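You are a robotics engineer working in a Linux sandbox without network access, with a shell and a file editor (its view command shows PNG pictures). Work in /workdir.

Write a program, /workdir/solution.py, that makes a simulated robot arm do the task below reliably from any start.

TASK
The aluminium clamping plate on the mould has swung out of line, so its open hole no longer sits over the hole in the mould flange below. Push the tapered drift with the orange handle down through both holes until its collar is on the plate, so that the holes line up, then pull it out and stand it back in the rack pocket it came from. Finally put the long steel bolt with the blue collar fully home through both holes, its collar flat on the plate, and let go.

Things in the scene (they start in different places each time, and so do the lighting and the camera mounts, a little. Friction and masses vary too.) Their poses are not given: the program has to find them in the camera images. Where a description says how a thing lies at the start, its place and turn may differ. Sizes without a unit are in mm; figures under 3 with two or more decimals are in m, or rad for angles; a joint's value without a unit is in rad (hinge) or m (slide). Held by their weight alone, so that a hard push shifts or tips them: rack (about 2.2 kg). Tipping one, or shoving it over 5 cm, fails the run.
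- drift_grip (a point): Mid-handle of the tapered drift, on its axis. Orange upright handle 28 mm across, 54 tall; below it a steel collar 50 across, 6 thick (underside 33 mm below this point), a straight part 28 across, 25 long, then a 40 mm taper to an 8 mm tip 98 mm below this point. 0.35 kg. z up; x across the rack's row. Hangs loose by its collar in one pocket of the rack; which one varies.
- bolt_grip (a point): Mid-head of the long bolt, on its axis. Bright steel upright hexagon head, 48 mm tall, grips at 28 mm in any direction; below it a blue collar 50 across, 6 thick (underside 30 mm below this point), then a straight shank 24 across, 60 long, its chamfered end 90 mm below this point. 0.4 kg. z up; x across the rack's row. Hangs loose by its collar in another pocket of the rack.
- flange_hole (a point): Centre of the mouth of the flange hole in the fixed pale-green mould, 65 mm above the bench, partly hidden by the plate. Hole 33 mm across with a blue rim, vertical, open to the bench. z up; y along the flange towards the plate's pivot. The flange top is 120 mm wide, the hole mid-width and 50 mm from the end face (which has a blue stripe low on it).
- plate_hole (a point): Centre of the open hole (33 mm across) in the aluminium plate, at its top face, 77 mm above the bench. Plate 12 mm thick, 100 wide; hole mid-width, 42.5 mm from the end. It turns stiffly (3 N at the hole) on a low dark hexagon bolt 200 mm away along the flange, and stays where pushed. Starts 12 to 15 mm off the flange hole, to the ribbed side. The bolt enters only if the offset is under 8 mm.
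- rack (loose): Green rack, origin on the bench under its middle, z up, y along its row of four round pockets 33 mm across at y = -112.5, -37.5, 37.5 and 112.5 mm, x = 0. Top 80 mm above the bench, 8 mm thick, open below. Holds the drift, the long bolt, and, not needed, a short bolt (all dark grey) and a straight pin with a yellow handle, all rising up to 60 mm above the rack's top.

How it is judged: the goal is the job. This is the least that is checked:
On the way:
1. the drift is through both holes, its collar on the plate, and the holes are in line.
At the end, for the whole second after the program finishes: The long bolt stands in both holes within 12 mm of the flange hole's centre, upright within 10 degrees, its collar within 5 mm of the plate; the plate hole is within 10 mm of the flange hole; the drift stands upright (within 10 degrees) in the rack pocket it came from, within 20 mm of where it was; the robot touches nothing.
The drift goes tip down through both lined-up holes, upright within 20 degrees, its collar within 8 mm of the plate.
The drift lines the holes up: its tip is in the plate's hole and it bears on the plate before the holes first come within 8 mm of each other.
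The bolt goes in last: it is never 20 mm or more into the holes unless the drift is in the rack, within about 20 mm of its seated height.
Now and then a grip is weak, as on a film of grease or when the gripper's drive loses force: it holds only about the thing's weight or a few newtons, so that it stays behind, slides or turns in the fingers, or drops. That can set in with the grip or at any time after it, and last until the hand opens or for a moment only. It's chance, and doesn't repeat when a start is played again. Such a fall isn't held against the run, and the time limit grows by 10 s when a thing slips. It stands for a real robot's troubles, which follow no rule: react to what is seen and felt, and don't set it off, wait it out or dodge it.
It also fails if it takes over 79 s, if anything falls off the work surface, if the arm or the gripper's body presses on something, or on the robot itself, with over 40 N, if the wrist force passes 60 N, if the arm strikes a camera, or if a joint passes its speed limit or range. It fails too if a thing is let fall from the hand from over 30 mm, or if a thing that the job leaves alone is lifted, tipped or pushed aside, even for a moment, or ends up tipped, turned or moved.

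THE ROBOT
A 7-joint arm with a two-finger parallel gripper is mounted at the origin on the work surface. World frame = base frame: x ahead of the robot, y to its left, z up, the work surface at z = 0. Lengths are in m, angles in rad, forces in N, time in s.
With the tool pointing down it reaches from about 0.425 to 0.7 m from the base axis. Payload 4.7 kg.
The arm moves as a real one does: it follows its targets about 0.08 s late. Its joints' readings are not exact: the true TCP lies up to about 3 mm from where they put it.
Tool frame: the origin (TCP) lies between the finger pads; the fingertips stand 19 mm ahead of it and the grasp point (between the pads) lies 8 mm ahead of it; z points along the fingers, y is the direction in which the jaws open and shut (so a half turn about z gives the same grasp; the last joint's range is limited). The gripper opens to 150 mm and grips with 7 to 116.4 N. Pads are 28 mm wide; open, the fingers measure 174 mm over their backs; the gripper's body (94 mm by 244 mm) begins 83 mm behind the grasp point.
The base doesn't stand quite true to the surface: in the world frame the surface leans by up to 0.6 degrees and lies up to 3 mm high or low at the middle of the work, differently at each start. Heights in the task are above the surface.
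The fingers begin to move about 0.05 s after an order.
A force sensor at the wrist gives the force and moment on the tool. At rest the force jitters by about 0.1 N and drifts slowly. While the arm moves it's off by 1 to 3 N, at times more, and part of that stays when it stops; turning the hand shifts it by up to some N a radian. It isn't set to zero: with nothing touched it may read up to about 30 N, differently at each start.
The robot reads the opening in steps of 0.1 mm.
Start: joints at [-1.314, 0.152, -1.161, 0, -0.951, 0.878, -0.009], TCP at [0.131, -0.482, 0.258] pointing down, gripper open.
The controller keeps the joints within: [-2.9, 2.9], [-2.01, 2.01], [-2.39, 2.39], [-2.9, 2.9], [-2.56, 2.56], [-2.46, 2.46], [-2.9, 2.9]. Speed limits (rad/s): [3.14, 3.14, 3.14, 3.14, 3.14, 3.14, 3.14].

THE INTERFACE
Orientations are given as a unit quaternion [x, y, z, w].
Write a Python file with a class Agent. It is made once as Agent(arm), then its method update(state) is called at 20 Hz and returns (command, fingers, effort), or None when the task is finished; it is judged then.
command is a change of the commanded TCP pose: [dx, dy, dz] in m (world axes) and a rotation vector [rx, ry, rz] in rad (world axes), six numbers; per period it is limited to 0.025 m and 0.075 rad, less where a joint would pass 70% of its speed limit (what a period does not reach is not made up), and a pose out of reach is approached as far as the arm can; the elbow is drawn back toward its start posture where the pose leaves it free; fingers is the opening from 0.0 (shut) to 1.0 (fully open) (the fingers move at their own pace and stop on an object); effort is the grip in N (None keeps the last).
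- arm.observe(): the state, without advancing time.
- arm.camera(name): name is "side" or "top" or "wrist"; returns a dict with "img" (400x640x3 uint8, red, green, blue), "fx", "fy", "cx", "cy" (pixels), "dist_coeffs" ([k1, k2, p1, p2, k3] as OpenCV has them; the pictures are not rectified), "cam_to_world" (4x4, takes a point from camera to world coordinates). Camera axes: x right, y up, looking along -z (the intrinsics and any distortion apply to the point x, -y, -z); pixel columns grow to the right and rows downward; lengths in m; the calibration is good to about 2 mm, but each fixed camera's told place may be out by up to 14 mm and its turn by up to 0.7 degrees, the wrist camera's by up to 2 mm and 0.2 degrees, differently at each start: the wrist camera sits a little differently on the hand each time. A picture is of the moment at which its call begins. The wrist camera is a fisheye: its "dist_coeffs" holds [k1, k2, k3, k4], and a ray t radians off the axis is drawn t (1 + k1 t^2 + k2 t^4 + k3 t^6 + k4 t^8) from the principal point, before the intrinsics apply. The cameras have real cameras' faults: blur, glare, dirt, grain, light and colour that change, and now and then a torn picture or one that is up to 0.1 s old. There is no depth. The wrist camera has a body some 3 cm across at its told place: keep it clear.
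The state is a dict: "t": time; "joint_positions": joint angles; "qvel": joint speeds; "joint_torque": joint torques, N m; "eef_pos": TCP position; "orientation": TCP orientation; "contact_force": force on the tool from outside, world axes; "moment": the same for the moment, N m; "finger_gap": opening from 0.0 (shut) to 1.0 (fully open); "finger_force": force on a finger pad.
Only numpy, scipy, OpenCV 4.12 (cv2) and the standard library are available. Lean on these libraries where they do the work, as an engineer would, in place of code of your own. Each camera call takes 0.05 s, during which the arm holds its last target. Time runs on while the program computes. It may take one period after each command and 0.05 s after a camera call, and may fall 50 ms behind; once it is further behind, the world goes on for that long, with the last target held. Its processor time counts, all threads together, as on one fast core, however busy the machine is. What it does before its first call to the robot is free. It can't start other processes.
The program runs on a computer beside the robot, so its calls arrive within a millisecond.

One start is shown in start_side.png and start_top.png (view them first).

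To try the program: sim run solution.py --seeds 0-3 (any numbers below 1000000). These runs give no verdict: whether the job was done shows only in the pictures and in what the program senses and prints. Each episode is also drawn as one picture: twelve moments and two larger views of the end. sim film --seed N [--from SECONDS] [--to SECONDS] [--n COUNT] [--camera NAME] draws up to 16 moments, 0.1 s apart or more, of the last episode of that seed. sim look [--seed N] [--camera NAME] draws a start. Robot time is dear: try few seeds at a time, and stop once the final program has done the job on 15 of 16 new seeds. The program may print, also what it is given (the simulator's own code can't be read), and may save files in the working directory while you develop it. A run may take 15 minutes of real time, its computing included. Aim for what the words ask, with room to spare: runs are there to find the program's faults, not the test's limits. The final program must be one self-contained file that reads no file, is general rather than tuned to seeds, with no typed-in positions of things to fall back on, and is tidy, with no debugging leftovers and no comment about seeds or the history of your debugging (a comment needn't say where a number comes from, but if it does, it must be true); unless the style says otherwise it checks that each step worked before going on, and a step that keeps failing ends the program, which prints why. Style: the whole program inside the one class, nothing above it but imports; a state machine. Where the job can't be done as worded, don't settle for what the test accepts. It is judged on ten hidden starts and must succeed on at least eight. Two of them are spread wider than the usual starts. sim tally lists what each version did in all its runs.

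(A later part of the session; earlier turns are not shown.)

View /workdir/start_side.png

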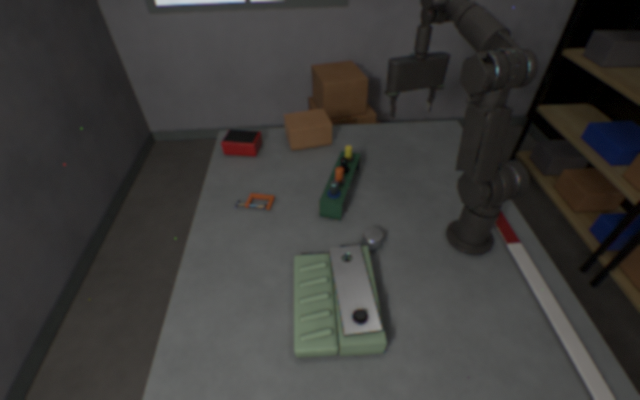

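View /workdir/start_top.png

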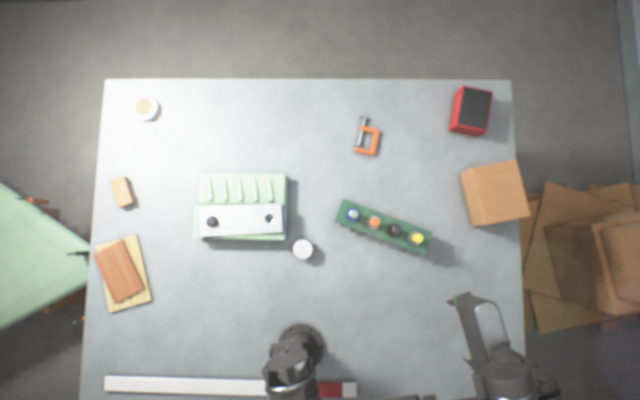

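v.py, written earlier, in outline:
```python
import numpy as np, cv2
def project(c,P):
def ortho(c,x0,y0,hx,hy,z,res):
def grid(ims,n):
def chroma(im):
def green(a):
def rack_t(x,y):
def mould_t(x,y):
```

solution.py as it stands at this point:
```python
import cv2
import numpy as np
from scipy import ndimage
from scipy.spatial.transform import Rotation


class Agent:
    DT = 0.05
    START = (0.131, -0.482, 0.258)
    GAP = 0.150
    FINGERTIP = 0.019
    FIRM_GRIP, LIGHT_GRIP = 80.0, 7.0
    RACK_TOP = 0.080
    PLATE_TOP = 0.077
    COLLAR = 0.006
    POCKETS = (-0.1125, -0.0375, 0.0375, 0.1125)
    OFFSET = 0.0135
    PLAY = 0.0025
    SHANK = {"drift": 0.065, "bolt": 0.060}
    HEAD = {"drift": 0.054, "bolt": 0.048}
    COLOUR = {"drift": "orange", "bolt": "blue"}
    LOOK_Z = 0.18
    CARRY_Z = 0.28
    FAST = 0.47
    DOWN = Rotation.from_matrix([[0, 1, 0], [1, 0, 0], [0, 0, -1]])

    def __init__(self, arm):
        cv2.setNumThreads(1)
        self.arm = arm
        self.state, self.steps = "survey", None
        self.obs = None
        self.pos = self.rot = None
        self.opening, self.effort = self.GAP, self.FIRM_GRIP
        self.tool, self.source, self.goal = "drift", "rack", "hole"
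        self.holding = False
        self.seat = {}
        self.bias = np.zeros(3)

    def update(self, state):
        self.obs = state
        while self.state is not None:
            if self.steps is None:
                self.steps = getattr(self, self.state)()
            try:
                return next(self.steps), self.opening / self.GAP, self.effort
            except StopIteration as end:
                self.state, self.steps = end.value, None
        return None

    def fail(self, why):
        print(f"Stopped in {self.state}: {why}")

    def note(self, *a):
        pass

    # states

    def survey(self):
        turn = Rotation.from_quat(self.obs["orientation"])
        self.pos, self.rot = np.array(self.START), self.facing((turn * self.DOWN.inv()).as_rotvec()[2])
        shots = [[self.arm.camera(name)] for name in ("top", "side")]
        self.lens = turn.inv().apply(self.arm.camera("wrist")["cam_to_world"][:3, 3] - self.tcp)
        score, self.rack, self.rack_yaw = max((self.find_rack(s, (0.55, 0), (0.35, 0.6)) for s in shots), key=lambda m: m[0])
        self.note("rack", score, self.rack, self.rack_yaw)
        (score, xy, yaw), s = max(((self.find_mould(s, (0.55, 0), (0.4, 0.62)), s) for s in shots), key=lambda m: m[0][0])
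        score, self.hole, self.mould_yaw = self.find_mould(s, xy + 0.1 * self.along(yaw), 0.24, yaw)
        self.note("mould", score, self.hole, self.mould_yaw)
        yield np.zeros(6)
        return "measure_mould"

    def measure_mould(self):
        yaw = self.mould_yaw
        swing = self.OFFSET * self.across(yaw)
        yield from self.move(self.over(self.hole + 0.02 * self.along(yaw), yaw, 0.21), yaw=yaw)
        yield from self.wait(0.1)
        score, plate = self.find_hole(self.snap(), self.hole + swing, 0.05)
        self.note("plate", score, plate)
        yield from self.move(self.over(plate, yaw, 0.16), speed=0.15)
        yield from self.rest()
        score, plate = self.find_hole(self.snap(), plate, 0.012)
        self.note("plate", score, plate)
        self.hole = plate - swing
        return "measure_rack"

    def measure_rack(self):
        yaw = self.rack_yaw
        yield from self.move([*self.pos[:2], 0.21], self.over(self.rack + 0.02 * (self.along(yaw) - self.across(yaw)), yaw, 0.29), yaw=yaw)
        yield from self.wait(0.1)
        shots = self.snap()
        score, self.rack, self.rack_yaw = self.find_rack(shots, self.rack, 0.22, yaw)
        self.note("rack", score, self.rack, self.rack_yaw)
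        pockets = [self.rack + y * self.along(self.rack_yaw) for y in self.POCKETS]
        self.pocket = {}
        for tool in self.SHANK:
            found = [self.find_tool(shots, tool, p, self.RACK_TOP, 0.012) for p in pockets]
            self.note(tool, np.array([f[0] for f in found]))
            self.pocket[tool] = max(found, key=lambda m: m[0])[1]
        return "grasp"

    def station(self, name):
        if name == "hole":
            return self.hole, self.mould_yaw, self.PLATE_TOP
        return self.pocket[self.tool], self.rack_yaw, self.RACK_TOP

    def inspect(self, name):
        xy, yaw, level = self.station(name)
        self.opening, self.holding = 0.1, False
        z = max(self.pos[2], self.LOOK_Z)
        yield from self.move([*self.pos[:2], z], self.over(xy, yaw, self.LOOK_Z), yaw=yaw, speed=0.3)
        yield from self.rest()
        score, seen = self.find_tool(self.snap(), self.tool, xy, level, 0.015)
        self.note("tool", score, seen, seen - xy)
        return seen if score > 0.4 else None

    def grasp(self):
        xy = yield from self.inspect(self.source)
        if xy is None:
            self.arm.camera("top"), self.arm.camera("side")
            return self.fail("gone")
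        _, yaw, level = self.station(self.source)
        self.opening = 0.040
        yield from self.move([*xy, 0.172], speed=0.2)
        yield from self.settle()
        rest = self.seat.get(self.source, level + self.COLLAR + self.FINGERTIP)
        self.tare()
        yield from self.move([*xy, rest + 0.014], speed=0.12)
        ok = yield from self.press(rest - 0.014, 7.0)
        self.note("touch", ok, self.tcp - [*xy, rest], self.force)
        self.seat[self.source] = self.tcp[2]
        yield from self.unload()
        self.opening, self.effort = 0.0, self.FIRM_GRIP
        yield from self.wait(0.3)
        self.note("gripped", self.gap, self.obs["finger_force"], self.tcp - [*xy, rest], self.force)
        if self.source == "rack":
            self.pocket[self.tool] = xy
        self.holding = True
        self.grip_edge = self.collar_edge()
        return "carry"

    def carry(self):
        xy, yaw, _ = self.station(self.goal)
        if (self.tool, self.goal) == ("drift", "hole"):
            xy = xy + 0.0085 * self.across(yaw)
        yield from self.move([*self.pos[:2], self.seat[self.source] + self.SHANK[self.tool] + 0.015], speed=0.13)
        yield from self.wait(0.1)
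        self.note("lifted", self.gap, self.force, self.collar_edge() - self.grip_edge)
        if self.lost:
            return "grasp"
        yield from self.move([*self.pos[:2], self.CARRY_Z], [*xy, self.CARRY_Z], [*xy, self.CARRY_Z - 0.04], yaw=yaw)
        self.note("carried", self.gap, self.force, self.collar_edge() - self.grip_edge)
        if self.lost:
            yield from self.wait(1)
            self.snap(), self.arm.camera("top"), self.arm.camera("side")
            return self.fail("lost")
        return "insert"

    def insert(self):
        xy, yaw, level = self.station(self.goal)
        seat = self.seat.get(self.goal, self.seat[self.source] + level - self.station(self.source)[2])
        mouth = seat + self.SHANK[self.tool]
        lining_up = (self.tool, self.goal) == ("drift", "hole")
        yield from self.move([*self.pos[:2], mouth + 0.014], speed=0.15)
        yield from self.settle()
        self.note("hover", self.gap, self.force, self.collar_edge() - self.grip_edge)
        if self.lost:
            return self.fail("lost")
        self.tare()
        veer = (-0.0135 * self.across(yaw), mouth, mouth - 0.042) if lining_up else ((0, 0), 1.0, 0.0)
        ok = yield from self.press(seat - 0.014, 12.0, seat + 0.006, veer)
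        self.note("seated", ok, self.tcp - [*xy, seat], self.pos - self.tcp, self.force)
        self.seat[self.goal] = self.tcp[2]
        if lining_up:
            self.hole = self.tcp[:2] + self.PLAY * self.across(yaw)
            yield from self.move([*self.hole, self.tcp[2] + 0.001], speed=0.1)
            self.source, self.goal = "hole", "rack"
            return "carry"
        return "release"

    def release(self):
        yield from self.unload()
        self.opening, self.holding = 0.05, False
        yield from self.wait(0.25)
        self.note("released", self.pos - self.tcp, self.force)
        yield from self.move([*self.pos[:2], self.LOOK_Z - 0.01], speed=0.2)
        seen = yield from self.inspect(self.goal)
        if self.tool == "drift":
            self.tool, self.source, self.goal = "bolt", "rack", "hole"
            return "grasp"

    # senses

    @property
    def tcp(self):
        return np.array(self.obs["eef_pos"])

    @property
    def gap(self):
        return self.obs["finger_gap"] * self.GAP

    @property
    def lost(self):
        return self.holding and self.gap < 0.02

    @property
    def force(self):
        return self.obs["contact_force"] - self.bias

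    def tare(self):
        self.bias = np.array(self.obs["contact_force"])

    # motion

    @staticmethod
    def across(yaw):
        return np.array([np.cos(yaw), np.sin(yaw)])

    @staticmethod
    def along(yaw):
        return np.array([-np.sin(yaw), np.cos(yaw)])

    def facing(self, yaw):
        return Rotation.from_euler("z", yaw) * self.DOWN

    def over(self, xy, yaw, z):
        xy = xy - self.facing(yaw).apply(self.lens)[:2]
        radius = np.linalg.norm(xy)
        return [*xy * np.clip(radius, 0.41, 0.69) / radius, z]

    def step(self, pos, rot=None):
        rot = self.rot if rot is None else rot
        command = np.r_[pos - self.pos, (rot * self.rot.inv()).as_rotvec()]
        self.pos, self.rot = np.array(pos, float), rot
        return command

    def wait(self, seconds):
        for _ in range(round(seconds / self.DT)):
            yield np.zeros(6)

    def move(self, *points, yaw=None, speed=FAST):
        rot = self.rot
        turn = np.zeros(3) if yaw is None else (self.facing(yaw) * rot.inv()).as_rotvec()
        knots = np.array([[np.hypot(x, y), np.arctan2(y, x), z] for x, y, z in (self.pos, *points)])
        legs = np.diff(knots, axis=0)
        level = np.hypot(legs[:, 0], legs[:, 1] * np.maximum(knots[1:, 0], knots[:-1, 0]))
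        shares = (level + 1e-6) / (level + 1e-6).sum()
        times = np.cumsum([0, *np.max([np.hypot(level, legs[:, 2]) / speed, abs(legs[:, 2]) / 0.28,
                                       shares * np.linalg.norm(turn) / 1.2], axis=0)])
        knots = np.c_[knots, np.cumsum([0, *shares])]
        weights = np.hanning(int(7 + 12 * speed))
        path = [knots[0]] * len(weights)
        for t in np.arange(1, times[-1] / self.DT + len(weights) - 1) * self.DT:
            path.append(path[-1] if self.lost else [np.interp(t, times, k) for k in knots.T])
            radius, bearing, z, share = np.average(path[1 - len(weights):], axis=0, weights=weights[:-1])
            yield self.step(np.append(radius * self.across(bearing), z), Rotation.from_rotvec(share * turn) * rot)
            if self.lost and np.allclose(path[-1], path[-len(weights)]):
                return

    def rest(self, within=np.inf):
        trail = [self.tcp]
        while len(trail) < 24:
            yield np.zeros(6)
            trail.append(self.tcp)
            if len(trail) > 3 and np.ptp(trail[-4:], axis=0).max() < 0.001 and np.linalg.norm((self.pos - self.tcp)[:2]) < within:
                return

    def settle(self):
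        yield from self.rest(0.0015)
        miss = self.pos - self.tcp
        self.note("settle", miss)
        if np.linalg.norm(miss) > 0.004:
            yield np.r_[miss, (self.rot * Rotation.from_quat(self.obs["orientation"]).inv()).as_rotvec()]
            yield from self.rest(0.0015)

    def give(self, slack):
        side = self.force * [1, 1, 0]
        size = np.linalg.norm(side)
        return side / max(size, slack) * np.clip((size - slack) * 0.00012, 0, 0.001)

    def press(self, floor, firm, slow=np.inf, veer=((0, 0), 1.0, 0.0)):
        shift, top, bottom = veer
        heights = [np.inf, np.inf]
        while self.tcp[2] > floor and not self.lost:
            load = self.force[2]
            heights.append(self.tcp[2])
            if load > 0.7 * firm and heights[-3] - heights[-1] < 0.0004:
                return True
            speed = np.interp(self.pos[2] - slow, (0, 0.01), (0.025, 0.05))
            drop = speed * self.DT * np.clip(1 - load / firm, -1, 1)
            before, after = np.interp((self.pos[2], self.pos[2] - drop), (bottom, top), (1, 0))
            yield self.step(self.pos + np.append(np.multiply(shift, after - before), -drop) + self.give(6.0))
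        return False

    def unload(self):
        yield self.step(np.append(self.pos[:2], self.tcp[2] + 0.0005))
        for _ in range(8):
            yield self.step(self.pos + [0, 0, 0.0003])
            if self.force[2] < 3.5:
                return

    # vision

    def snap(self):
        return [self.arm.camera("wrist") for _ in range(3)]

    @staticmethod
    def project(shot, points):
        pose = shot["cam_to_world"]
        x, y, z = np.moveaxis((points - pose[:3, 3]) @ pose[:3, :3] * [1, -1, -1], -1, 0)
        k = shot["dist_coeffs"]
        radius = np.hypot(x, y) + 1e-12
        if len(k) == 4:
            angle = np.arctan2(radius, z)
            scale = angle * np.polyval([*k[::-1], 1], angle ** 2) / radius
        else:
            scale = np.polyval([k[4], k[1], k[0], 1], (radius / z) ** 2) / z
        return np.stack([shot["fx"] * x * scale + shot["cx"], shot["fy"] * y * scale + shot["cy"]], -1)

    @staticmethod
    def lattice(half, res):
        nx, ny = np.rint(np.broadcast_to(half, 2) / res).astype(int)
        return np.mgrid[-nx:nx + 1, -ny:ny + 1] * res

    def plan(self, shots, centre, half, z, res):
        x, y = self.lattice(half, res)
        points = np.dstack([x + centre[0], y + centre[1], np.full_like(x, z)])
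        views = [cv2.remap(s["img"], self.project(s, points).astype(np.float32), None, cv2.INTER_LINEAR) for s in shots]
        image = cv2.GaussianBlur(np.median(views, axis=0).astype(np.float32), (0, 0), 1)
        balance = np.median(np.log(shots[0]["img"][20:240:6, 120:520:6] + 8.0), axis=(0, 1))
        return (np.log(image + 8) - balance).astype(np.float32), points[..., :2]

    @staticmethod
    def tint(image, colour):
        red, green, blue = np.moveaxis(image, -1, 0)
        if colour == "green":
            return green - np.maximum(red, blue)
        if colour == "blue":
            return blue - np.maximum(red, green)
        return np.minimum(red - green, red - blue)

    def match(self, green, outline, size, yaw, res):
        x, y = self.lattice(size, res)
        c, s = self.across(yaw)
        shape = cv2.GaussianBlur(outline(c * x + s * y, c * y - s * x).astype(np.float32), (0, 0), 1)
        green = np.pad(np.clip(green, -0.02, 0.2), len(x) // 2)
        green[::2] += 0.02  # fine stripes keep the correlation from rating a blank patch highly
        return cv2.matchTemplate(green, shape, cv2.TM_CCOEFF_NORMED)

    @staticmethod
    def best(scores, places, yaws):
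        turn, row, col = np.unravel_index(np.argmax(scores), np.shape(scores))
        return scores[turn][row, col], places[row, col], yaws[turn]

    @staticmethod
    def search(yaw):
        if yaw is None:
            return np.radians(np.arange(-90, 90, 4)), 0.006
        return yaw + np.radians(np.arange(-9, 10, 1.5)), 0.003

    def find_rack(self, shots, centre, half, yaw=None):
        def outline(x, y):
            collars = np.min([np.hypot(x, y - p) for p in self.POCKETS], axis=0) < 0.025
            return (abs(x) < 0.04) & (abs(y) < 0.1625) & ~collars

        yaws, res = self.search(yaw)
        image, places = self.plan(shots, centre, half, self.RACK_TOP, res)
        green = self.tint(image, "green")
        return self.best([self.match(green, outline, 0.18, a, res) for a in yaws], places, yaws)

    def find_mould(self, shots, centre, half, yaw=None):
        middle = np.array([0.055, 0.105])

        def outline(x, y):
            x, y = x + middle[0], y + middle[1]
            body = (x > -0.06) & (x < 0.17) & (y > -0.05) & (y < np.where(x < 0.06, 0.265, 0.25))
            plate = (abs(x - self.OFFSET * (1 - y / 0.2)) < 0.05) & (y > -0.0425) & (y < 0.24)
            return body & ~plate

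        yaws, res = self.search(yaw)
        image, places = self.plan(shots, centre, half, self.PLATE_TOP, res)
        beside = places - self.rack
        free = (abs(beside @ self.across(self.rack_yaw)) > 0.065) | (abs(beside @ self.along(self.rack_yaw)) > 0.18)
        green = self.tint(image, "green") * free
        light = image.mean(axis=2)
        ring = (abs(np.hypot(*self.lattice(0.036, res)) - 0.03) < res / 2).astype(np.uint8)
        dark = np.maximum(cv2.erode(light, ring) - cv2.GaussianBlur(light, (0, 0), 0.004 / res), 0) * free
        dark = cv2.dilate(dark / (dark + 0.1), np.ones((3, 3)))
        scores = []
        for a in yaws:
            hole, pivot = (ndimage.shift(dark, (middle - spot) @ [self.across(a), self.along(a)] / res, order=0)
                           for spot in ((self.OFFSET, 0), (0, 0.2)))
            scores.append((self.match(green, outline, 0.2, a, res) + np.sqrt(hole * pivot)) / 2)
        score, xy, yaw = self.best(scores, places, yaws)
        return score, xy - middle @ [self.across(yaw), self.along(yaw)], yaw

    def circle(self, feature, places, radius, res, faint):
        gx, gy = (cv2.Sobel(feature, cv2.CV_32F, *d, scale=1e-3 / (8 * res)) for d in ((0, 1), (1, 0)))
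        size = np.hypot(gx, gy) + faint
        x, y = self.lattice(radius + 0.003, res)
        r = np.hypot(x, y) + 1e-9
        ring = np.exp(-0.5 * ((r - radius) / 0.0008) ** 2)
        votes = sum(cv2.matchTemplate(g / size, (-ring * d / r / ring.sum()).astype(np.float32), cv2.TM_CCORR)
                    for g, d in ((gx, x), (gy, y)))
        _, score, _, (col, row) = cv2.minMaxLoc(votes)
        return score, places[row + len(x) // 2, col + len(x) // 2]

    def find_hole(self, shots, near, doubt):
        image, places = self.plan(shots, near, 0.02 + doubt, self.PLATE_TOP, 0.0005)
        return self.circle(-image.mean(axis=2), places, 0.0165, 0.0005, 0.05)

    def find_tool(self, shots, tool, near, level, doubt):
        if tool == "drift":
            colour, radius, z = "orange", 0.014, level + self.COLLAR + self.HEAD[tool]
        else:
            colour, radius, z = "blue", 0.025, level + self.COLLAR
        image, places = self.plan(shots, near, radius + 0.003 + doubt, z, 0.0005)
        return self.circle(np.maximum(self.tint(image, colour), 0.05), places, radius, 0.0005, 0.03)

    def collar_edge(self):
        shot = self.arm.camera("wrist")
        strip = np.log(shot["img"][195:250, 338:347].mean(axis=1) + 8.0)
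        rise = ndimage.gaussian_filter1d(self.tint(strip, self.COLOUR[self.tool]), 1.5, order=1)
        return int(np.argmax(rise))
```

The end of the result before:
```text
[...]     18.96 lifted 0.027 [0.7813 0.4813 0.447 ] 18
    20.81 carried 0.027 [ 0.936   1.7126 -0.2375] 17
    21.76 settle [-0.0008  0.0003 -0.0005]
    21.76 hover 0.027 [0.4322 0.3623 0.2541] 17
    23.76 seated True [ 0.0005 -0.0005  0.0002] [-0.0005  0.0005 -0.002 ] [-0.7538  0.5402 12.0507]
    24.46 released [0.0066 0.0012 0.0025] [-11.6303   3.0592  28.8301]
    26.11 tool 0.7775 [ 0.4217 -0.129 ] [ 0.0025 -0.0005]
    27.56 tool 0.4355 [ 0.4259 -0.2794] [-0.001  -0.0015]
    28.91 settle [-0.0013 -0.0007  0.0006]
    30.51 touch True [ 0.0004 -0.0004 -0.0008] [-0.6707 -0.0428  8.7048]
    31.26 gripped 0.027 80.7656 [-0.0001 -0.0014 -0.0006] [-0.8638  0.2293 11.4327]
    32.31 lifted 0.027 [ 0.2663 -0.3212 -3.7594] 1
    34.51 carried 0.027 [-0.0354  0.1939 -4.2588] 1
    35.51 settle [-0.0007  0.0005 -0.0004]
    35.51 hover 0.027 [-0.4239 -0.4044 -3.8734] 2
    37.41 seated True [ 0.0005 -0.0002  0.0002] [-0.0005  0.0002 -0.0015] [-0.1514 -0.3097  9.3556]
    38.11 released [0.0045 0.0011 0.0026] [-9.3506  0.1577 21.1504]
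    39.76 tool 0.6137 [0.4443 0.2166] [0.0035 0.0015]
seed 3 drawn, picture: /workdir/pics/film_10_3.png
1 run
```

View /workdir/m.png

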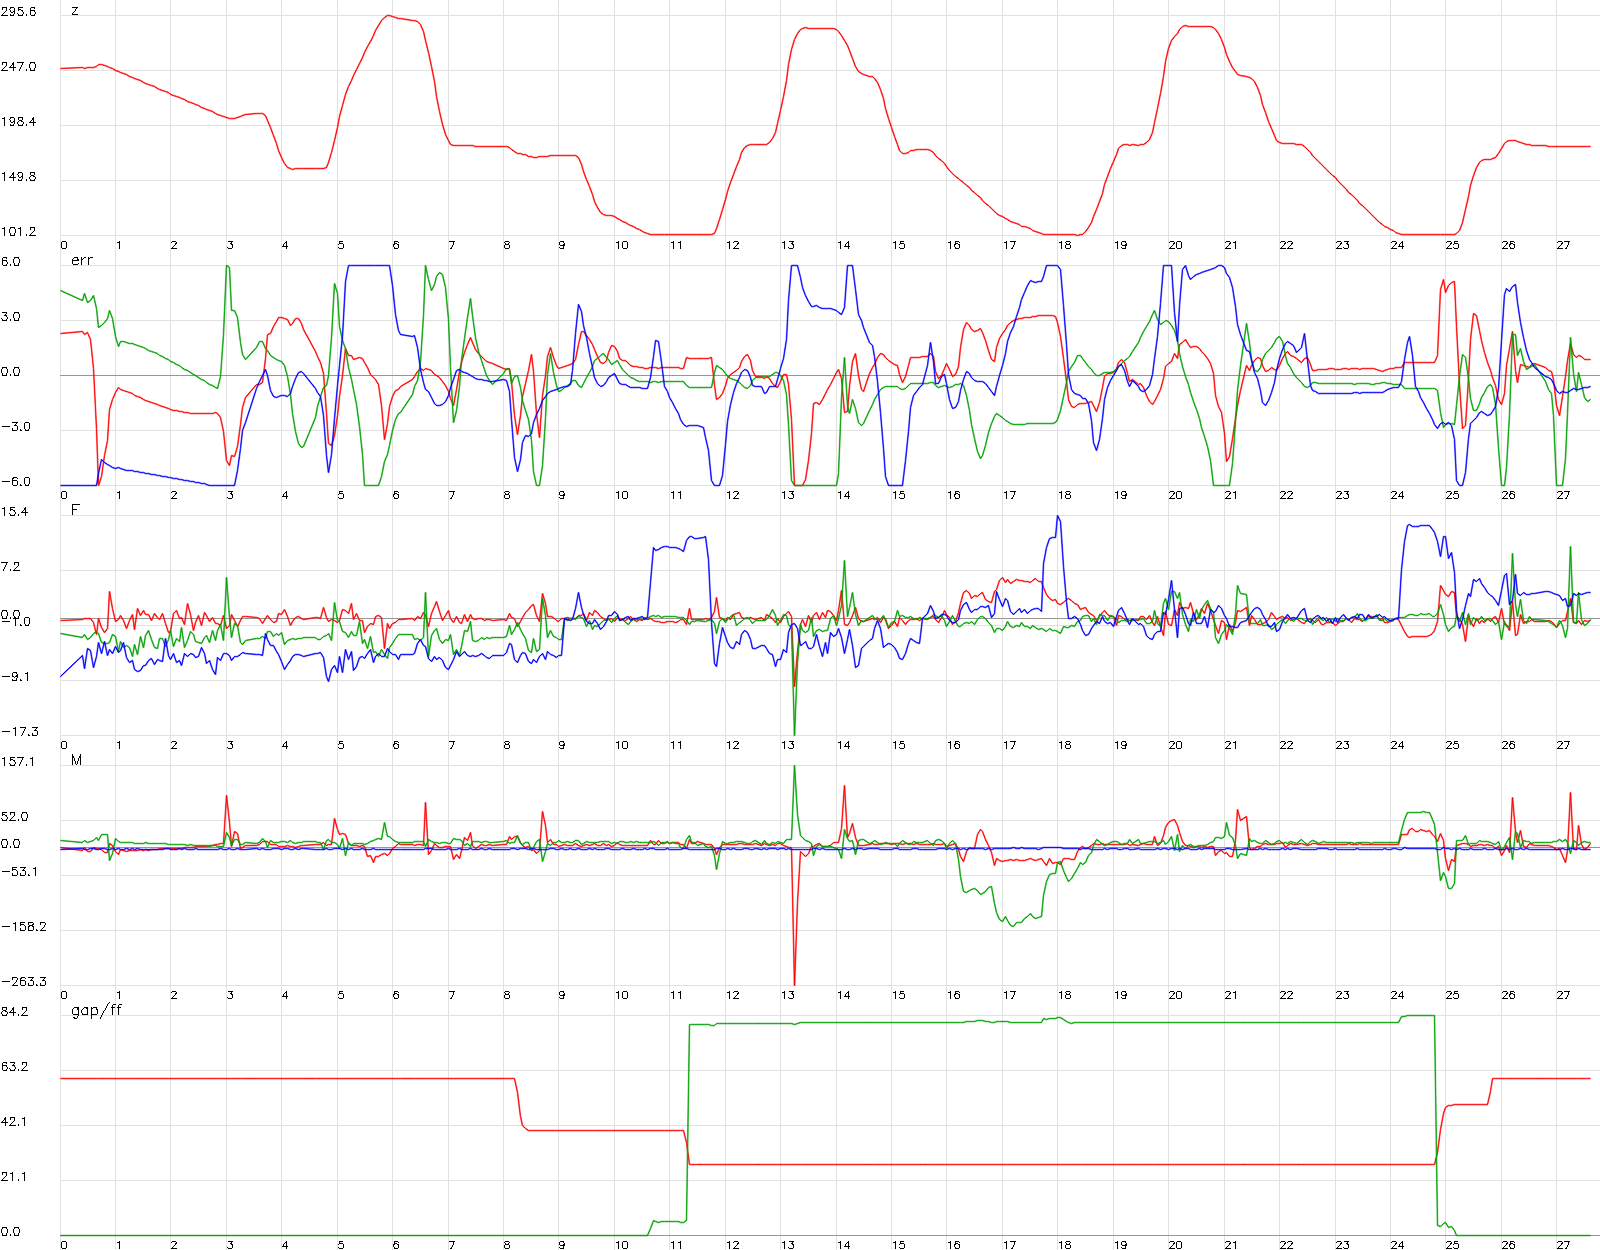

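```bash
cd /workdir; cat > hand.py <<'E'
from v import *
import pickle,sys
o=[]
for s in sys.argv[1:]:
  rec,L,N=pickle.load(open(f'd/run_{s}.pkl','rb'));last=None
  for r in rec[3:]:
    if r[1]!='wrist' or r[3]['t']==last: continue
    last=r[3]['t'];im=r[2]['img'][110:290,265:385,::-1];g=120/np.median(r[2]['img'][:230])
    im=cv2.resize(im,None,fx=1.8,fy=1.8,interpolation=cv2.INTER_CUBIC);im=np.clip(im*g,0,255).astype(np.uint8);cv2.putText(im,'%s %s %.1f'%(s,r[0],r[3]['t']),(5,15),0,.45,(0,255,255));o.append(im)
cv2.imwrite('m.png',grid(o,8))
E
python3 hand.py 2 3
```

View /workdir/m.png

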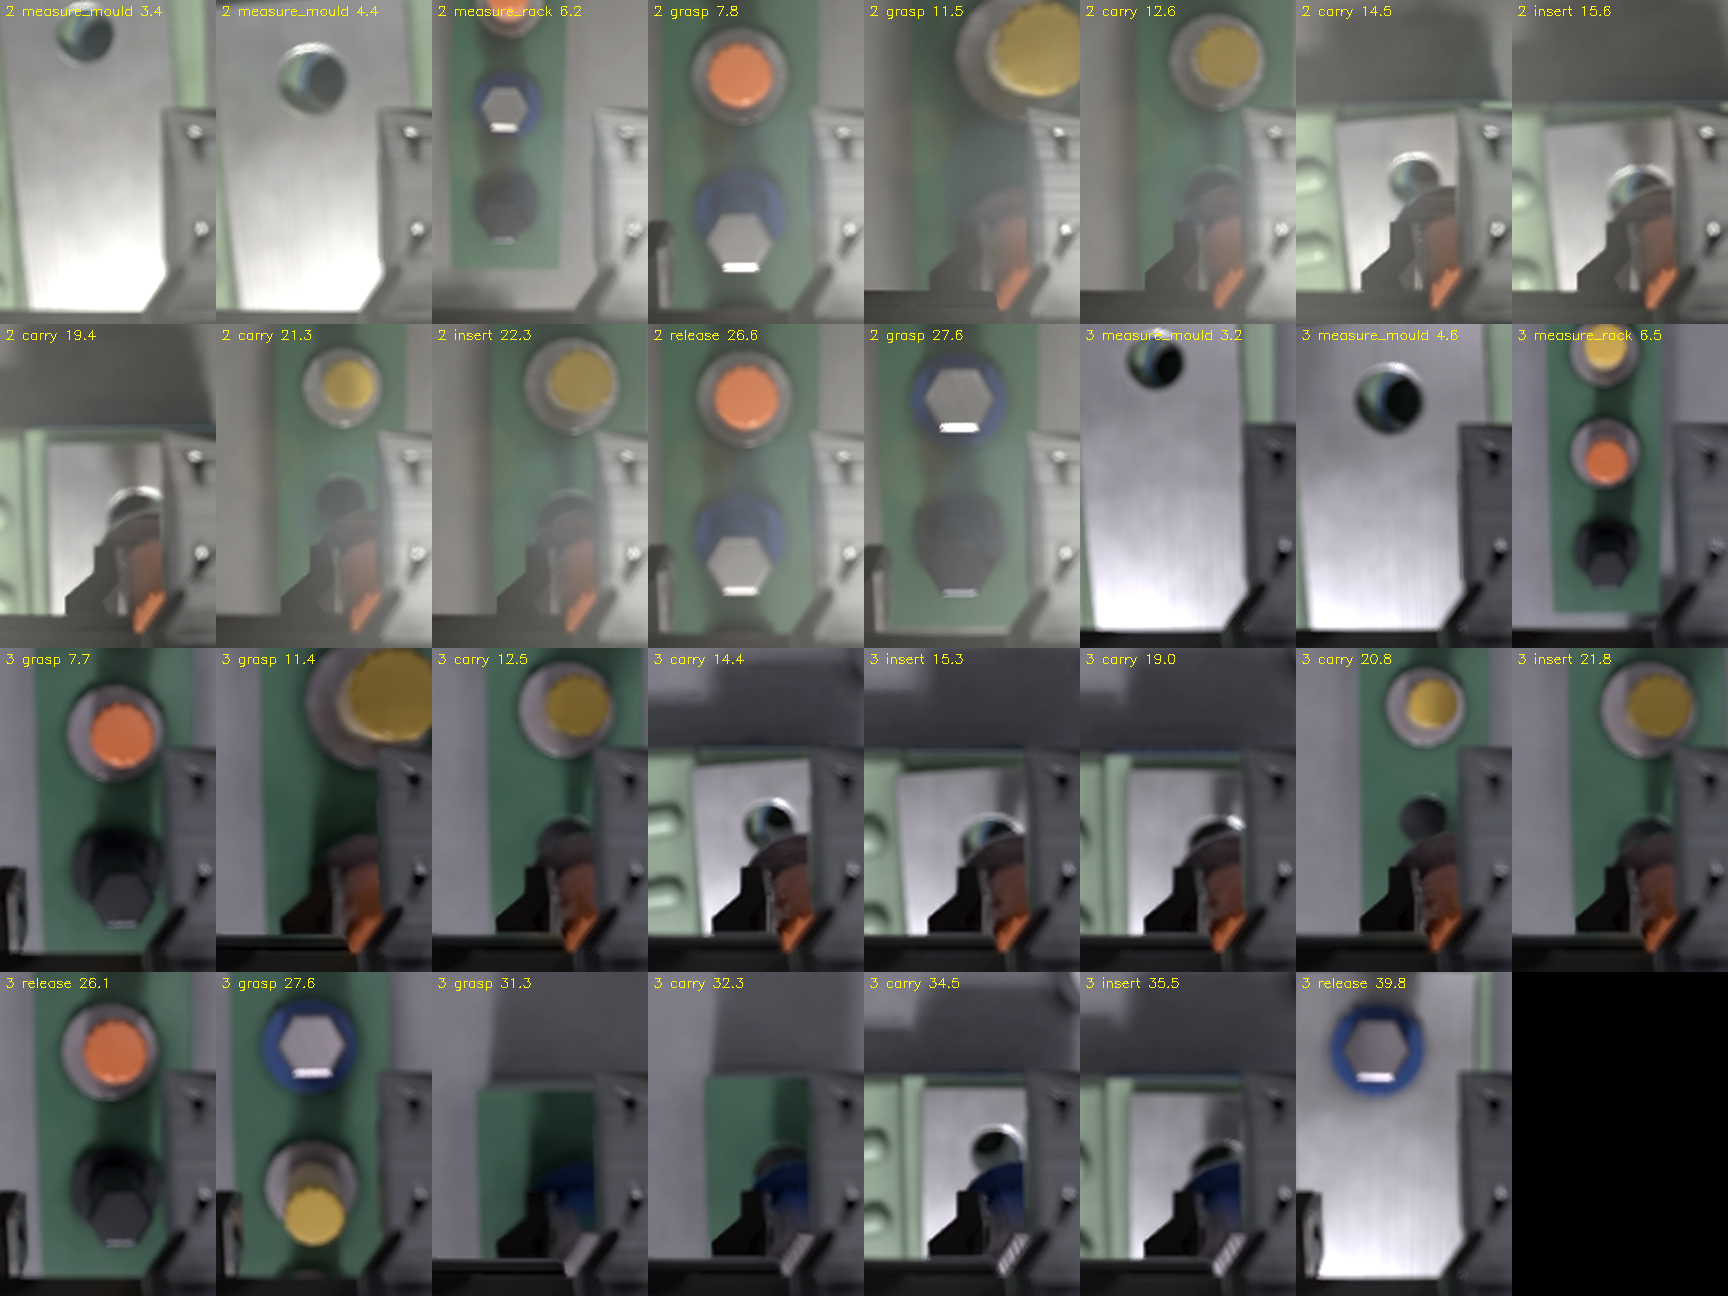

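```bash
cd /workdir; python3 - <<'E'
s=open('solution.py').read()
a=s.index("    def find_tool(")
s=s[:a]+'''    def find_tool(self, shots, tool, near, level, doubt):
        if tool == "drift":
            inner, radius, z, channel = 0.0, 0.014, level + self.COLLAR + self.HEAD[tool], 0
        else:
            inner, radius, z, channel = 0.018, 0.025, level + self.COLLAR, 2
        image, places = self.plan(shots, near, radius + 0.003 + doubt, z, 0.0005)
        score, xy = self.circle(image[..., channel] - image[..., 1], places, radius, 0.0005, 0.01)
        span = np.linalg.norm(places - xy, axis=2)
        colour = self.tint(image, self.COLOUR[tool])[(span > inner) & (span < radius)]
        return score, np.percentile(colour, 70), xy
'''
s=s.replace("""self.note(tool, np.array([f[0] for f in found]))
            self.pocket[tool] = max(found, key=lambda m: m[0])[1]""","""self.note(tool, np.array([f[:2] for f in found]).T.ravel())
            self.pocket[tool] = max(found, key=lambda m: m[0] * m[1])[2]""")
s=s.replace("""score, seen = self.find_tool(self.snap(), self.tool, xy, level, 0.015)
        self.note("tool", score, seen, seen - xy)
        return seen if score > 0.4 else None""","""score, colour, seen = self.find_tool(self.snap(), self.tool, xy, level, 0.015)
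        self.note("tool", score, colour, seen, seen - xy)
        return seen if score > 0.4 and colour > 0.05 else None""")
s=s.replace(", self.collar_edge() - self.grip_edge","").replace("        self.grip_edge = self.collar_edge()\n","")
s=s.replace("""        yield from self.unload()
        self.opening, self.effort = 0.0""","""        yield self.step(np.append(self.pos[:2], self.tcp[2]))
        self.opening, self.effort = 0.0""")
s=s.replace("""        yield self.step(np.append(self.pos[:2], self.tcp[2] + 0.0005))
        for _ in range(8):
            yield self.step(self.pos + [0, 0, 0.0003])
            if self.force[2] < 3.5:
                return
""","""        seat = self.tcp[2]
        yield self.step(np.append(self.pos[:2], seat + 0.001))
        while self.force[2] > 5 and self.pos[2] < seat + 0.01:
            yield self.step(self.pos + [0, 0, 0.0015])
""")
a=s.index("        yield from self.move([*self.pos[:2], self.seat[self.source] + self.SHANK");b=s.index("        self.note(\"carried\"")
s=s[:a]+'''        yield from self.move([*self.pos[:2], self.seat[self.source] + self.SHANK[self.tool] - 0.012], speed=0.12)
        self.note("lifted", self.gap, self.force)
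        if self.lost:
            return "grasp"
        yield from self.move([*self.pos[:2], self.CARRY_Z], [*xy, self.CARRY_Z], [*xy, 0.21], yaw=yaw)
'''+s[b:]
s=s.replace("""        yield from self.move([*self.pos[:2], mouth + 0.014], speed=0.15)
""","")
s=s.replace("""        self.note("hover", self.gap, self.force)
""","""        self.note("hover", self.gap, self.force)
        self.arm.camera("wrist"), self.arm.camera("side")
""")
s=s.replace("(0, 0.01), (0.025, 0.05))","(0, 0.01, 0.065, 0.08), (0.025, 0.05, 0.05, 0.09))")
open('solution.py','w').write(s)
E
cat > go.sh <<'E'
#!/bin/bash
one(){ (cat ${SRC:-solution.py}; sed "s/SEED/$1/" wrap.py; [ -n "$EXTRA" ] && cat $EXTRA) > dev_$1.py; sim run dev_$1.py --seeds $1 > d/out_$1.txt 2>&1; rm dev_$1.py; }
for s in "$@"; do one $s & done; wait
for s in "$@"; do cat d/out_$s.txt; done
E
time ./go.sh 2 5 18 11
```

```text
seed 2: ran (38.13 s, 0.18 s of it while the program computed)
  peaks (forces smoothed over 0.04 s; joint_speed as a share of its limit): {'wrist_N': 16.79, 'joint_speed': 0.29}
  printed:
     0.00 rack 0.9114805 [ 0.508 -0.198] -0.1745
     0.00 mould 0.9003533 [0.626  0.1308] -0.2182
     3.33 plate 0.5625 [0.6262 0.1269]
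     4.38 plate 0.5724 [0.6257 0.1269]
     6.13 rack 0.8522468 [ 0.499 -0.198] -0.2007
     6.13 drift [ 0.6414  0.8656  0.4878  0.4079  0.1316  0.4574 -0.0001 -0.035 ]
     6.13 bolt [ 0.3175  0.3461  0.792   0.535  -0.0509 -0.0439  0.1556  0.0225]
     7.78 tool 0.8939 0.43094945 [ 0.491  -0.2322] [0. 0.]
     9.08 settle [-0.0004  0.0007  0.0006]
    10.73 touch True [ 0.0005 -0.0003 -0.0036] [-0.7406  0.2288  9.1982]
    11.08 gripped 0.027 80.4267 [ 0.0009 -0.0006 -0.0034] [-0.1829 -0.4191 10.7787]
    11.83 lifted 0.027 [ 0.1034 -0.5571 -2.831 ]
    13.93 carried 0.027 [ 0.1267 -0.2356 -4.2674]
    14.23 settle [-0.0006  0.0014 -0.0003]
    14.23 hover 0.027 [-0.2972 -0.0899 -3.8411]
    17.03 seated True [-0.0011 -0.0016  0.0029] [-0.0035  0.0026 -0.008 ] [ 3.4056 -1.788  13.1787]
    18.23 lifted 0.027 [ 0.5428 -0.0925  0.7202]
    20.33 carried 0.027 [ 2.1243  2.8505 -0.1732]
    20.68 settle [-0.0005  0.     -0.0009]
    20.68 hover 0.027 [ 0.2123  0.2588 -0.0523]
    23.08 seated True [ 0.0006 -0.0005  0.0002] [-0.0006  0.0005 -0.0025] [-2.557   1.0748 15.1445]
    23.63 released [-0.0001  0.0004  0.0043] [-0.2525 -0.4284  4.1544]
    25.18 tool 0.8949 0.43100446 [ 0.4905 -0.2322] [-0.0005  0.    ]
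    26.13 tool 0.8254 0.17494157 [ 0.5055 -0.1588] [0.     0.0005]
    27.43 settle [-0.0002  0.0007  0.0005]
    28.93 touch True [ 0.0004 -0.0003  0.0004] [-0.1362  0.5392 11.1418]
    29.28 gripped 0.027 80.7342 [ 0.0011 -0.0005  0.0005] [ 0.6322 -0.1504 13.2728]
    29.98 lifted 0.027 [ 0.5426 -0.4572 -3.5658]
    31.93 carried 0.027 [ 0.3817  0.0047 -4.8025]
    32.23 settle [-0.0003  0.0003 -0.0005]
    32.23 hover 0.027 [ 0.3895  0.0704 -4.2298]
    34.58 seated True [ 0.0005 -0.0005 -0.0002] [-0.0005  0.0005 -0.0031] [-0.6229 -0.4008 10.5092]
    35.13 released [0.0012 0.0008 0.0045] [-0.0773  0.1706  3.3507]
    36.68 tool 0.7722 0.20866044 [0.6113 0.1272] [-0.0025 -0.0005]
seed 2 drawn, picture: /workdir/pics/film_13_2.png
1 run
seed 5: ran (39.63 s, 0.18 s of it while the program computed)
  peaks (forces smoothed over 0.04 s; joint_speed as a share of its limit): {'wrist_N': 17.38, 'joint_speed': 0.28}
  printed:
     0.00 rack 0.9098551 [ 0.538 -0.27 ] -0.5934
     0.00 mould 0.8014176 [0.6275 0.1739] -0.1309
     3.48 plate 0.7174 [0.6429 0.1781]
     4.48 plate 0.7402 [0.6429 0.1781]
     6.43 rack 0.9307218 [ 0.538 -0.273] -0.5672
     6.43 drift [ 0.6932  0.8069  0.5878  0.9009 -0.0501 -0.0187  0.1304  0.5724]
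     6.43 bolt [ 0.6108  0.8934  0.8027  0.46    0.0256  0.417  -0.0279 -0.0242]
     7.63 tool 0.923 0.598753 [ 0.5994 -0.1786] [0.001  0.0025]
     8.93 settle [-0.0005  0.0009  0.0004]
    10.58 touch True [ 0.0003 -0.0005 -0.0038] [0.0009 0.4721 9.3084]
    10.93 gripped 0.027 81.1812 [ 0.0003 -0.0005 -0.0036] [ 0.2997 -0.6    10.7513]
    11.68 lifted 0.027 [ 0.2854 -0.1203 -2.0207]
    13.68 carried 0.027 [-0.1454 -0.0669 -3.6041]
    14.03 settle [-0.0001 -0.0002 -0.0002]
    14.03 hover 0.027 [-0.011   0.4297 -2.9584]
    16.58 seated True [-0.0033 -0.0015  0.0033] [-0.0016  0.0021 -0.0078] [ 2.877  -1.1465 12.7228]
    17.73 lifted 0.027 [0.3454 0.0212 0.1225]
    19.73 carried 0.027 [ 0.1364 -0.1743 -0.2247]
    20.83 settle [-0.0007  0.     -0.0002]
    20.83 hover 0.027 [ 0.0676 -0.2005  0.0581]
    23.23 seated True [ 0.0006 -0.0004  0.0002] [-0.0006  0.0004 -0.003 ] [ 0.3585  0.8331 12.43  ]
    23.78 released [0.0002 0.0003 0.0047] [-0.2741  0.0499  1.8626]
    25.43 tool 0.924 0.62359345 [ 0.5984 -0.1781] [-0.001   0.0005]
    27.03 tool 0.9301 0.44723132 [ 0.5189 -0.3056] [-0.0005 -0.001 ]
    28.33 settle [-0.0005  0.0006  0.0005]
    29.93 touch True [ 0.0003 -0.0006 -0.0013] [-0.6518 -0.4624 10.2585]
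    30.28 gripped 0.027 81.5251 [ 0.0005 -0.0007 -0.001 ] [ 0.4522 -0.8145 11.4526]
    30.98 lifted 0.027 [-0.2436 -0.4467 -3.0309]
    33.33 carried 0.027 [-0.5192  0.0206 -4.274 ]
    33.68 settle [-0.0002  0.     -0.0003]
    33.68 hover 0.027 [-0.5595 -0.4886 -4.0011]
    36.03 seated True [ 0.0006 -0.0007 -0.0001] [-0.0006  0.0007 -0.0031] [-0.0674 -0.091   9.4842]
    36.58 released [0.001  0.001  0.0038] [0.0501 0.1185 3.7368]
    38.18 tool 0.8897 0.46009398 [0.6257 0.1775] [-0.003  -0.0005]
seed 5 drawn, picture: /workdir/pics/film_11_5.png
1 run
seed 18: ran (38.96 s, 0.21 s of it while the program computed)
  peaks (forces smoothed over 0.04 s; joint_speed as a share of its limit): {'wrist_N': 20.2, 'joint_speed': 0.34}
  printed:
     0.00 rack 0.9119711 [ 0.586 -0.126] -0.1047
     0.00 mould 0.63242304 [0.458  0.2358] -0.2182
     3.31 plate 0.6696 [0.4742 0.2379]
     4.66 plate 0.6074 [0.4742 0.2374]
     6.41 rack 0.8333216 [ 0.586 -0.129] -0.1047
     6.41 drift [ 0.5749  0.5992  0.8927  0.5206 -0.0257  0.1069  0.4782 -0.0309]
     6.41 bolt [ 0.6372  0.1956  0.5595  0.6316  0.1745 -0.0163  0.0423  0.0434]
     7.56 tool 0.9156 0.55369866 [ 0.5904 -0.0907] [-0.0005  0.    ]
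     9.51 settle [-0.0008 -0.0013  0.0005]
    10.96 touch True [ 0.0004 -0.0006  0.0007] [-0.6965  0.4739  7.0709]
    11.31 gripped 0.027 80.8654 [ 0.0002 -0.0006  0.0008] [-1.0579 -0.3259  8.6413]
    12.06 lifted 0.027 [ 0.6848 -0.0039 -2.9738]
    14.06 carried 0.027 [ 0.3351 -0.2547 -4.7432]
    14.36 settle [-0.0009  0.0008 -0.0009]
    14.36 hover 0.027 [-0.0552 -0.0246 -3.7475]
    16.91 seated True [-0.0021 -0.0002 -0.0005] [-0.0027  0.0013 -0.0038] [ 2.3417 -3.2134 16.1337]
    18.06 lifted 0.027 [0.4116 0.1509 0.2267]
    20.11 carried 0.027 [0.323  0.3454 0.0718]
    20.36 settle [-0.0004  0.0013 -0.002 ]
    20.36 hover 0.027 [0.2652 0.1743 0.1139]
    22.66 seated True [ 0.0005 -0.0004  0.    ] [-0.0005  0.0004 -0.0027] [-1.2675 -0.4084 10.7872]
    23.21 released [0.0002 0.0002 0.0046] [-0.5949 -0.1926  3.0439]
    24.81 tool 0.917 0.5783938 [ 0.5879 -0.0902] [-0.0025  0.0005]
    26.51 tool 0.9074 0.34103835 [ 0.5747 -0.2404] [-0.0005 -0.0005]
    27.86 settle [-0.0001  0.0009  0.0006]
    29.36 touch True [ 0.0006  0.0002 -0.0005] [-0.7718  0.072   7.3173]
    29.71 gripped 0.027 80.7404 [ 0.0008  0.0009 -0.0004] [-1.0007 -0.1222  8.9666]
    30.41 lifted 0.027 [-0.1434 -0.162  -3.1481]
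    32.81 carried 0.027 [ 0.2249  0.0232 -4.2745]
    33.11 settle [-0.0008  0.0007 -0.0013]
    33.11 hover 0.027 [ 0.086  -0.0331 -3.9395]
    35.46 seated True [ 0.0005 -0.0001  0.0002] [-0.0005  0.0001 -0.0018] [-0.7801 -0.6549  9.2299]
    36.01 released [0.001  0.0009 0.004 ] [ 0.1499 -0.2274  4.0433]
    37.51 tool 0.8152 0.26943228 [0.4583 0.2386] [-0.003 -0.001]
seed 18 drawn, picture: /workdir/pics/film_12_18.png
1 run
seed 11: ran (38.96 s, 0.26 s of it while the program computed)
  peaks (forces smoothed over 0.04 s; joint_speed as a share of its limit): {'wrist_N': 22.83, 'joint_speed': 0.39}
  printed:
     0.00 rack 0.71882224 [ 0.556 -0.252] -0.5934
     0.00 mould 0.7430331 [0.4538 0.1247] -0.2269
     2.96 plate 0.6465 [0.4544 0.1257]
     4.41 plate 0.642 [0.4544 0.1252]
     6.26 rack 0.89910305 [ 0.574 -0.249] -0.6458
     6.26 drift [ 0.5883  0.763   0.9041  0.518  -0.0744 -0.0179  0.5867  0.0592]
     6.26 bolt [ 0.6627  0.8642  0.6519  0.4094  0.0765  0.4074 -0.0107 -0.0122]
     7.36 tool 0.9055 0.5677806 [ 0.5951 -0.2196] [0.001 0.   ]
     8.76 settle [-0.0004  0.0003  0.0005]
    10.41 touch True [ 0.0004 -0.0004 -0.004 ] [-0.3524  0.7102  9.7996]
    10.76 gripped 0.027 79.8185 [ 0.0018 -0.0013 -0.004 ] [-0.1652  0.0176 10.376 ]
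    11.51 lifted 0.027 [ 0.5285 -0.0455 -2.2603]
    13.66 carried 0.027 [ 0.452  -0.6086 -3.0321]
    14.06 settle [-0.0005  0.0005 -0.0013]
    14.06 hover 0.027 [ 0.1195  0.1695 -2.8986]
    16.71 seated True [-0.0017 -0.001  -0.0013] [-0.0032  0.0022 -0.0036] [ 2.737  -1.1627 17.3225]
    17.86 lifted 0.027 [ 0.128  -0.5391  0.5798]
    20.01 carried 0.027 [ 0.7776 -0.4343 -1.1701]
    20.51 settle [0.0001 0.0014 0.0009]
    20.51 hover 0.027 [ 0.2293  0.1796 -0.1484]
    22.86 seated True [ 0.0006 -0.0002  0.0001] [-0.0006  0.0002 -0.0028] [-0.704   0.0173  9.9388]
    23.41 released [-0.      0.      0.0044] [-0.1961  0.0021  2.686 ]
    25.11 tool 0.9051 0.56161106 [ 0.5926 -0.2186] [-0.0025  0.001 ]
    26.16 tool 0.9083 0.384641 [ 0.5499 -0.2804] [-0.0005 -0.0005]
    27.56 settle [-0.0006  0.0005  0.0006]
    29.11 touch True [ 0.0004 -0.0004  0.    ] [-0.5124  0.58    6.4866]
    29.46 gripped 0.027 80.5411 [ 0.0015 -0.001   0.    ] [-0.5908  0.6792  7.8843]
    30.16 lifted 0.027 [ 0.0335 -0.0437 -2.1622]
    32.46 carried 0.027 [-0.3639  0.1766 -2.9546]
    32.86 settle [-0.0005  0.0006 -0.0013]
    32.86 hover 0.027 [-0.1847  0.0457 -2.7488]
    35.26 seated True [ 0.0006 -0.0005  0.0001] [-0.0006  0.0005 -0.0018] [-0.4369  0.0743 10.0225]
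    35.81 released [0.0012 0.001  0.0037] [ 0.2663 -0.2518  3.7745]
    37.51 tool 0.8525 0.38969907 [0.4395 0.1266] [-0.0025  0.    ]
seed 11 drawn, picture: /workdir/pics/film_14_11.png
1 run

real	0m55.370s
user	0m0.135s
sys	0m0.048s
```

```bash
cd /workdir; ./go.sh 6 7 8 9 10 12 | grep -E "seed.*ran|peaks|Stopped|lifted|carried|seated|Trace|gripped" | cut -c1-130
```

```text
seed 6: ran (38.78 s, 0.18 s of it while the program computed)
  peaks (forces smoothed over 0.04 s; joint_speed as a share of its limit): {'wrist_N': 17.65, 'joint_speed': 0.26}
    11.53 gripped 0.027 80.0737 [ 0.0018 -0.0005  0.0003] [ 0.8176  0.0342 10.2356]
    12.28 lifted 0.027 [ 0.0551 -0.1268 -2.4463]
    14.38 carried 0.027 [-0.4229  0.0723 -3.2075]
    17.53 seated True [-0.0014 -0.0022  0.0004] [-0.0031  0.0025 -0.0091] [ 3.6653  0.4431 13.7751]
    18.73 lifted 0.027 [ 0.4551 -0.0681  0.618 ]
    20.83 carried 0.027 [0.2816 0.6817 0.2442]
    23.38 seated True [ 0.0006 -0.0009  0.0002] [-0.0006  0.0009 -0.0028] [-2.1148  0.3341 13.0372]
    29.98 gripped 0.027 79.942 [ 0.002  -0.0003  0.0002] [ 1.2976  0.1457 12.6837]
    30.68 lifted 0.027 [ 0.1499  0.6659 -3.2309]
    32.43 carried 0.027 [-0.1344  0.0911 -3.7878]
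    35.18 seated True [ 0.0006 -0.0008 -0.0002] [-0.0006  0.0008 -0.0032] [ 0.1712 -0.1637  8.5568]
seed 7: ran (39.85 s, 0.2 s of it while the program computed)
  peaks (forces smoothed over 0.04 s; joint_speed as a share of its limit): {'wrist_N': 18.08, 'joint_speed': 0.28}
    11.95 gripped 0.027 82.3269 [ 0.0003 -0.0006 -0.0029] [-2.1008  0.3078 15.0669]
    12.70 lifted 0.027 [-0.3445 -0.0528 -2.3369]
    15.20 carried 0.027 [-0.1701 -0.2542 -3.6284]
    18.15 seated True [-0.0028 -0.0015  0.0047] [-0.0017  0.0021 -0.0084] [ 3.4044 -0.9443 10.5437]
    19.35 lifted 0.027 [0.5542 0.2964 0.4776]
    21.85 carried 0.027 [ 0.3312 -0.1201  0.8036]
    24.45 seated True [ 0.001  -0.0011  0.0002] [-0.001   0.0011 -0.0023] [-2.2275  1.2714 14.7445]
    30.95 gripped 0.027 82.0129 [ 0.0005 -0.0004  0.0015] [-1.0215 -0.4006 14.1096]
    31.65 lifted 0.027 [ 0.1595 -0.2016 -2.4081]
    33.80 carried 0.027 [-0.4037 -0.3412 -3.3046]
    36.40 seated True [ 0.0005 -0.0003 -0.    ] [-0.0005  0.0003 -0.0032] [-0.7404  0.0544  8.689 ]
seed 8: ran (38.73 s, 0.18 s of it while the program computed)
  peaks (forces smoothed over 0.04 s; joint_speed as a share of its limit): {'wrist_N': 19.02, 'joint_speed': 0.27}
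    10.98 gripped 0.027 80.5555 [ 0.0009 -0.001  -0.002 ] [ 0.8157 -0.2507 14.0109]
    11.73 lifted 0.027 [ 0.2534 -0.0505 -2.3319]
    13.63 carried 0.027 [ 0.1026 -0.2397 -3.2475]
    16.48 seated True [-0.0027 -0.0018 -0.0005] [-0.002   0.0009 -0.0075] [3.5152 0.5801 9.5776]
    17.63 lifted 0.027 [-0.1042 -0.5062  0.345 ]
    19.53 carried 0.027 [ 0.7032  0.027  -0.6573]
    22.13 seated True [ 0.0006 -0.0008  0.0002] [-0.0006  0.0008 -0.0025] [-2.2952  0.4982 15.8384]
    29.48 gripped 0.027 80.3976 [-0.0004 -0.0008 -0.0002] [0.4511 0.1634 7.9874]
    30.18 lifted 0.027 [ 0.0863  0.0752 -2.1595]
    32.33 carried 0.027 [ 0.3105  0.1324 -3.3351]
    35.13 seated True [ 0.0004 -0.0003 -0.0002] [-0.0004  0.0003 -0.0029] [-1.2681 -0.2391 13.3098]
seed 9: ran (37.28 s, 0.18 s of it while the program computed)
  peaks (forces smoothed over 0.04 s; joint_speed as a share of its limit): {'wrist_N': 18.56, 'joint_speed': 0.51}
    10.28 gripped 0.027 81.0175 [ 0.0016 -0.0002 -0.0019] [ 1.0951  0.8423 16.9127]
    11.03 lifted 0.027 [ 0.11    0.8211 -3.0878]
    12.73 carried 0.027 [-0.0388 -0.8283 -4.2313]
    16.13 seated True [-0.0018 -0.0004 -0.0015] [-0.0025 -0.0006 -0.0076] [4.5785 1.1748 9.9168]
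    17.28 lifted 0.027 [0.1801 0.1756 0.3811]
    18.98 carried 0.027 [ 0.0916  0.7426 -0.2074]
    21.78 seated True [ 0.0006 -0.0005  0.0003] [-0.0006  0.0005 -0.0022] [-2.2635  0.1846 17.1075]
    28.48 gripped 0.027 80.6768 [ 0.0019 -0.0009  0.0004] [ 1.1145  0.2302 17.2117]
    29.18 lifted 0.027 [ 0.2508  0.1092 -2.9465]
    31.03 carried 0.027 [ 0.114   0.4778 -4.9941]
    33.63 seated True [ 0.0006 -0.0004 -0.0003] [-0.0006  0.0004 -0.0022] [-1.6606 -0.4567 12.0334]
seed 10: ran (39.61 s, 0.21 s of it while the program computed)
  peaks (forces smoothed over 0.04 s; joint_speed as a share of its limit): {'wrist_N': 20.15, 'joint_speed': 0.31}
    11.16 gripped 0.027 81.0657 [ 0.0005 -0.0015 -0.0003] [ 0.7311 -0.2449 12.5437]
    11.91 lifted 0.027 [ 0.0022  0.1645 -2.0232]
    14.26 carried 0.027 [ 0.0642  0.5848 -3.1323]
    17.16 seated True [-0.0029 -0.0006  0.0009] [-0.002   0.0014 -0.0034] [ 2.427  -1.0294 13.5028]
    18.31 lifted 0.027 [ 0.0788 -0.0905  0.624 ]
    20.66 carried 0.027 [ 0.5924  0.112  -0.309 ]
    23.26 seated True [ 0.0006 -0.0006  0.0001] [-0.0006  0.0006 -0.0016] [-1.0477  0.931  11.0524]
    30.11 gripped 0.027 81.08 [ 0.0003 -0.0028 -0.0005] [ 0.5662 -0.2749  8.115 ]
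    30.81 lifted 0.027 [ 0.1643 -0.3017 -3.4357]
    33.46 carried 0.027 [ 0.0536 -0.1696 -4.9697]
    36.11 seated True [ 0.0007 -0.0001 -0.0001] [-0.0007  0.0001 -0.0023] [-1.6093 -0.404  10.9656]
seed 12: ran (37.53 s, 0.18 s of it while the program computed)
  peaks (forces smoothed over 0.04 s; joint_speed as a share of its limit): {'wrist_N': 22.21, 'joint_speed': 0.36}
    10.08 gripped 0.027 80.8325 [ 0.001  -0.0009 -0.0006] [-0.999   0.7815 13.0095]
    10.83 lifted 0.027 [ 0.5082  0.5803 -2.7763]
    12.58 carried 0.027 [-0.3828  1.3601 -3.5987]
    15.48 seated True [-0.0035  0.0002 -0.0009] [-0.0014  0.0006 -0.0026] [ 0.0305 -1.2601 16.3009]
    16.63 lifted 0.027 [-0.1774 -0.0474  0.5486]
    18.38 carried 0.027 [-0.1317  0.0735 -0.126 ]
    21.03 seated True [ 0.0005 -0.0006  0.0002] [-0.0005  0.0006 -0.0026] [-2.258   0.7625 16.9501]
    28.28 gripped 0.027 80.5948 [ 0.0016 -0.0006  0.0004] [-0.7422  0.7741 14.6643]
    28.98 lifted 0.027 [ 0.2932 -0.0278 -3.5285]
    31.23 carried 0.027 [ 0.4594  0.4614 -4.5213]
    33.98 seated True [ 0.0005 -0.0002  0.0001] [-0.0005  0.0002 -0.0019] [-0.7584 -0.0176  9.7692]
```

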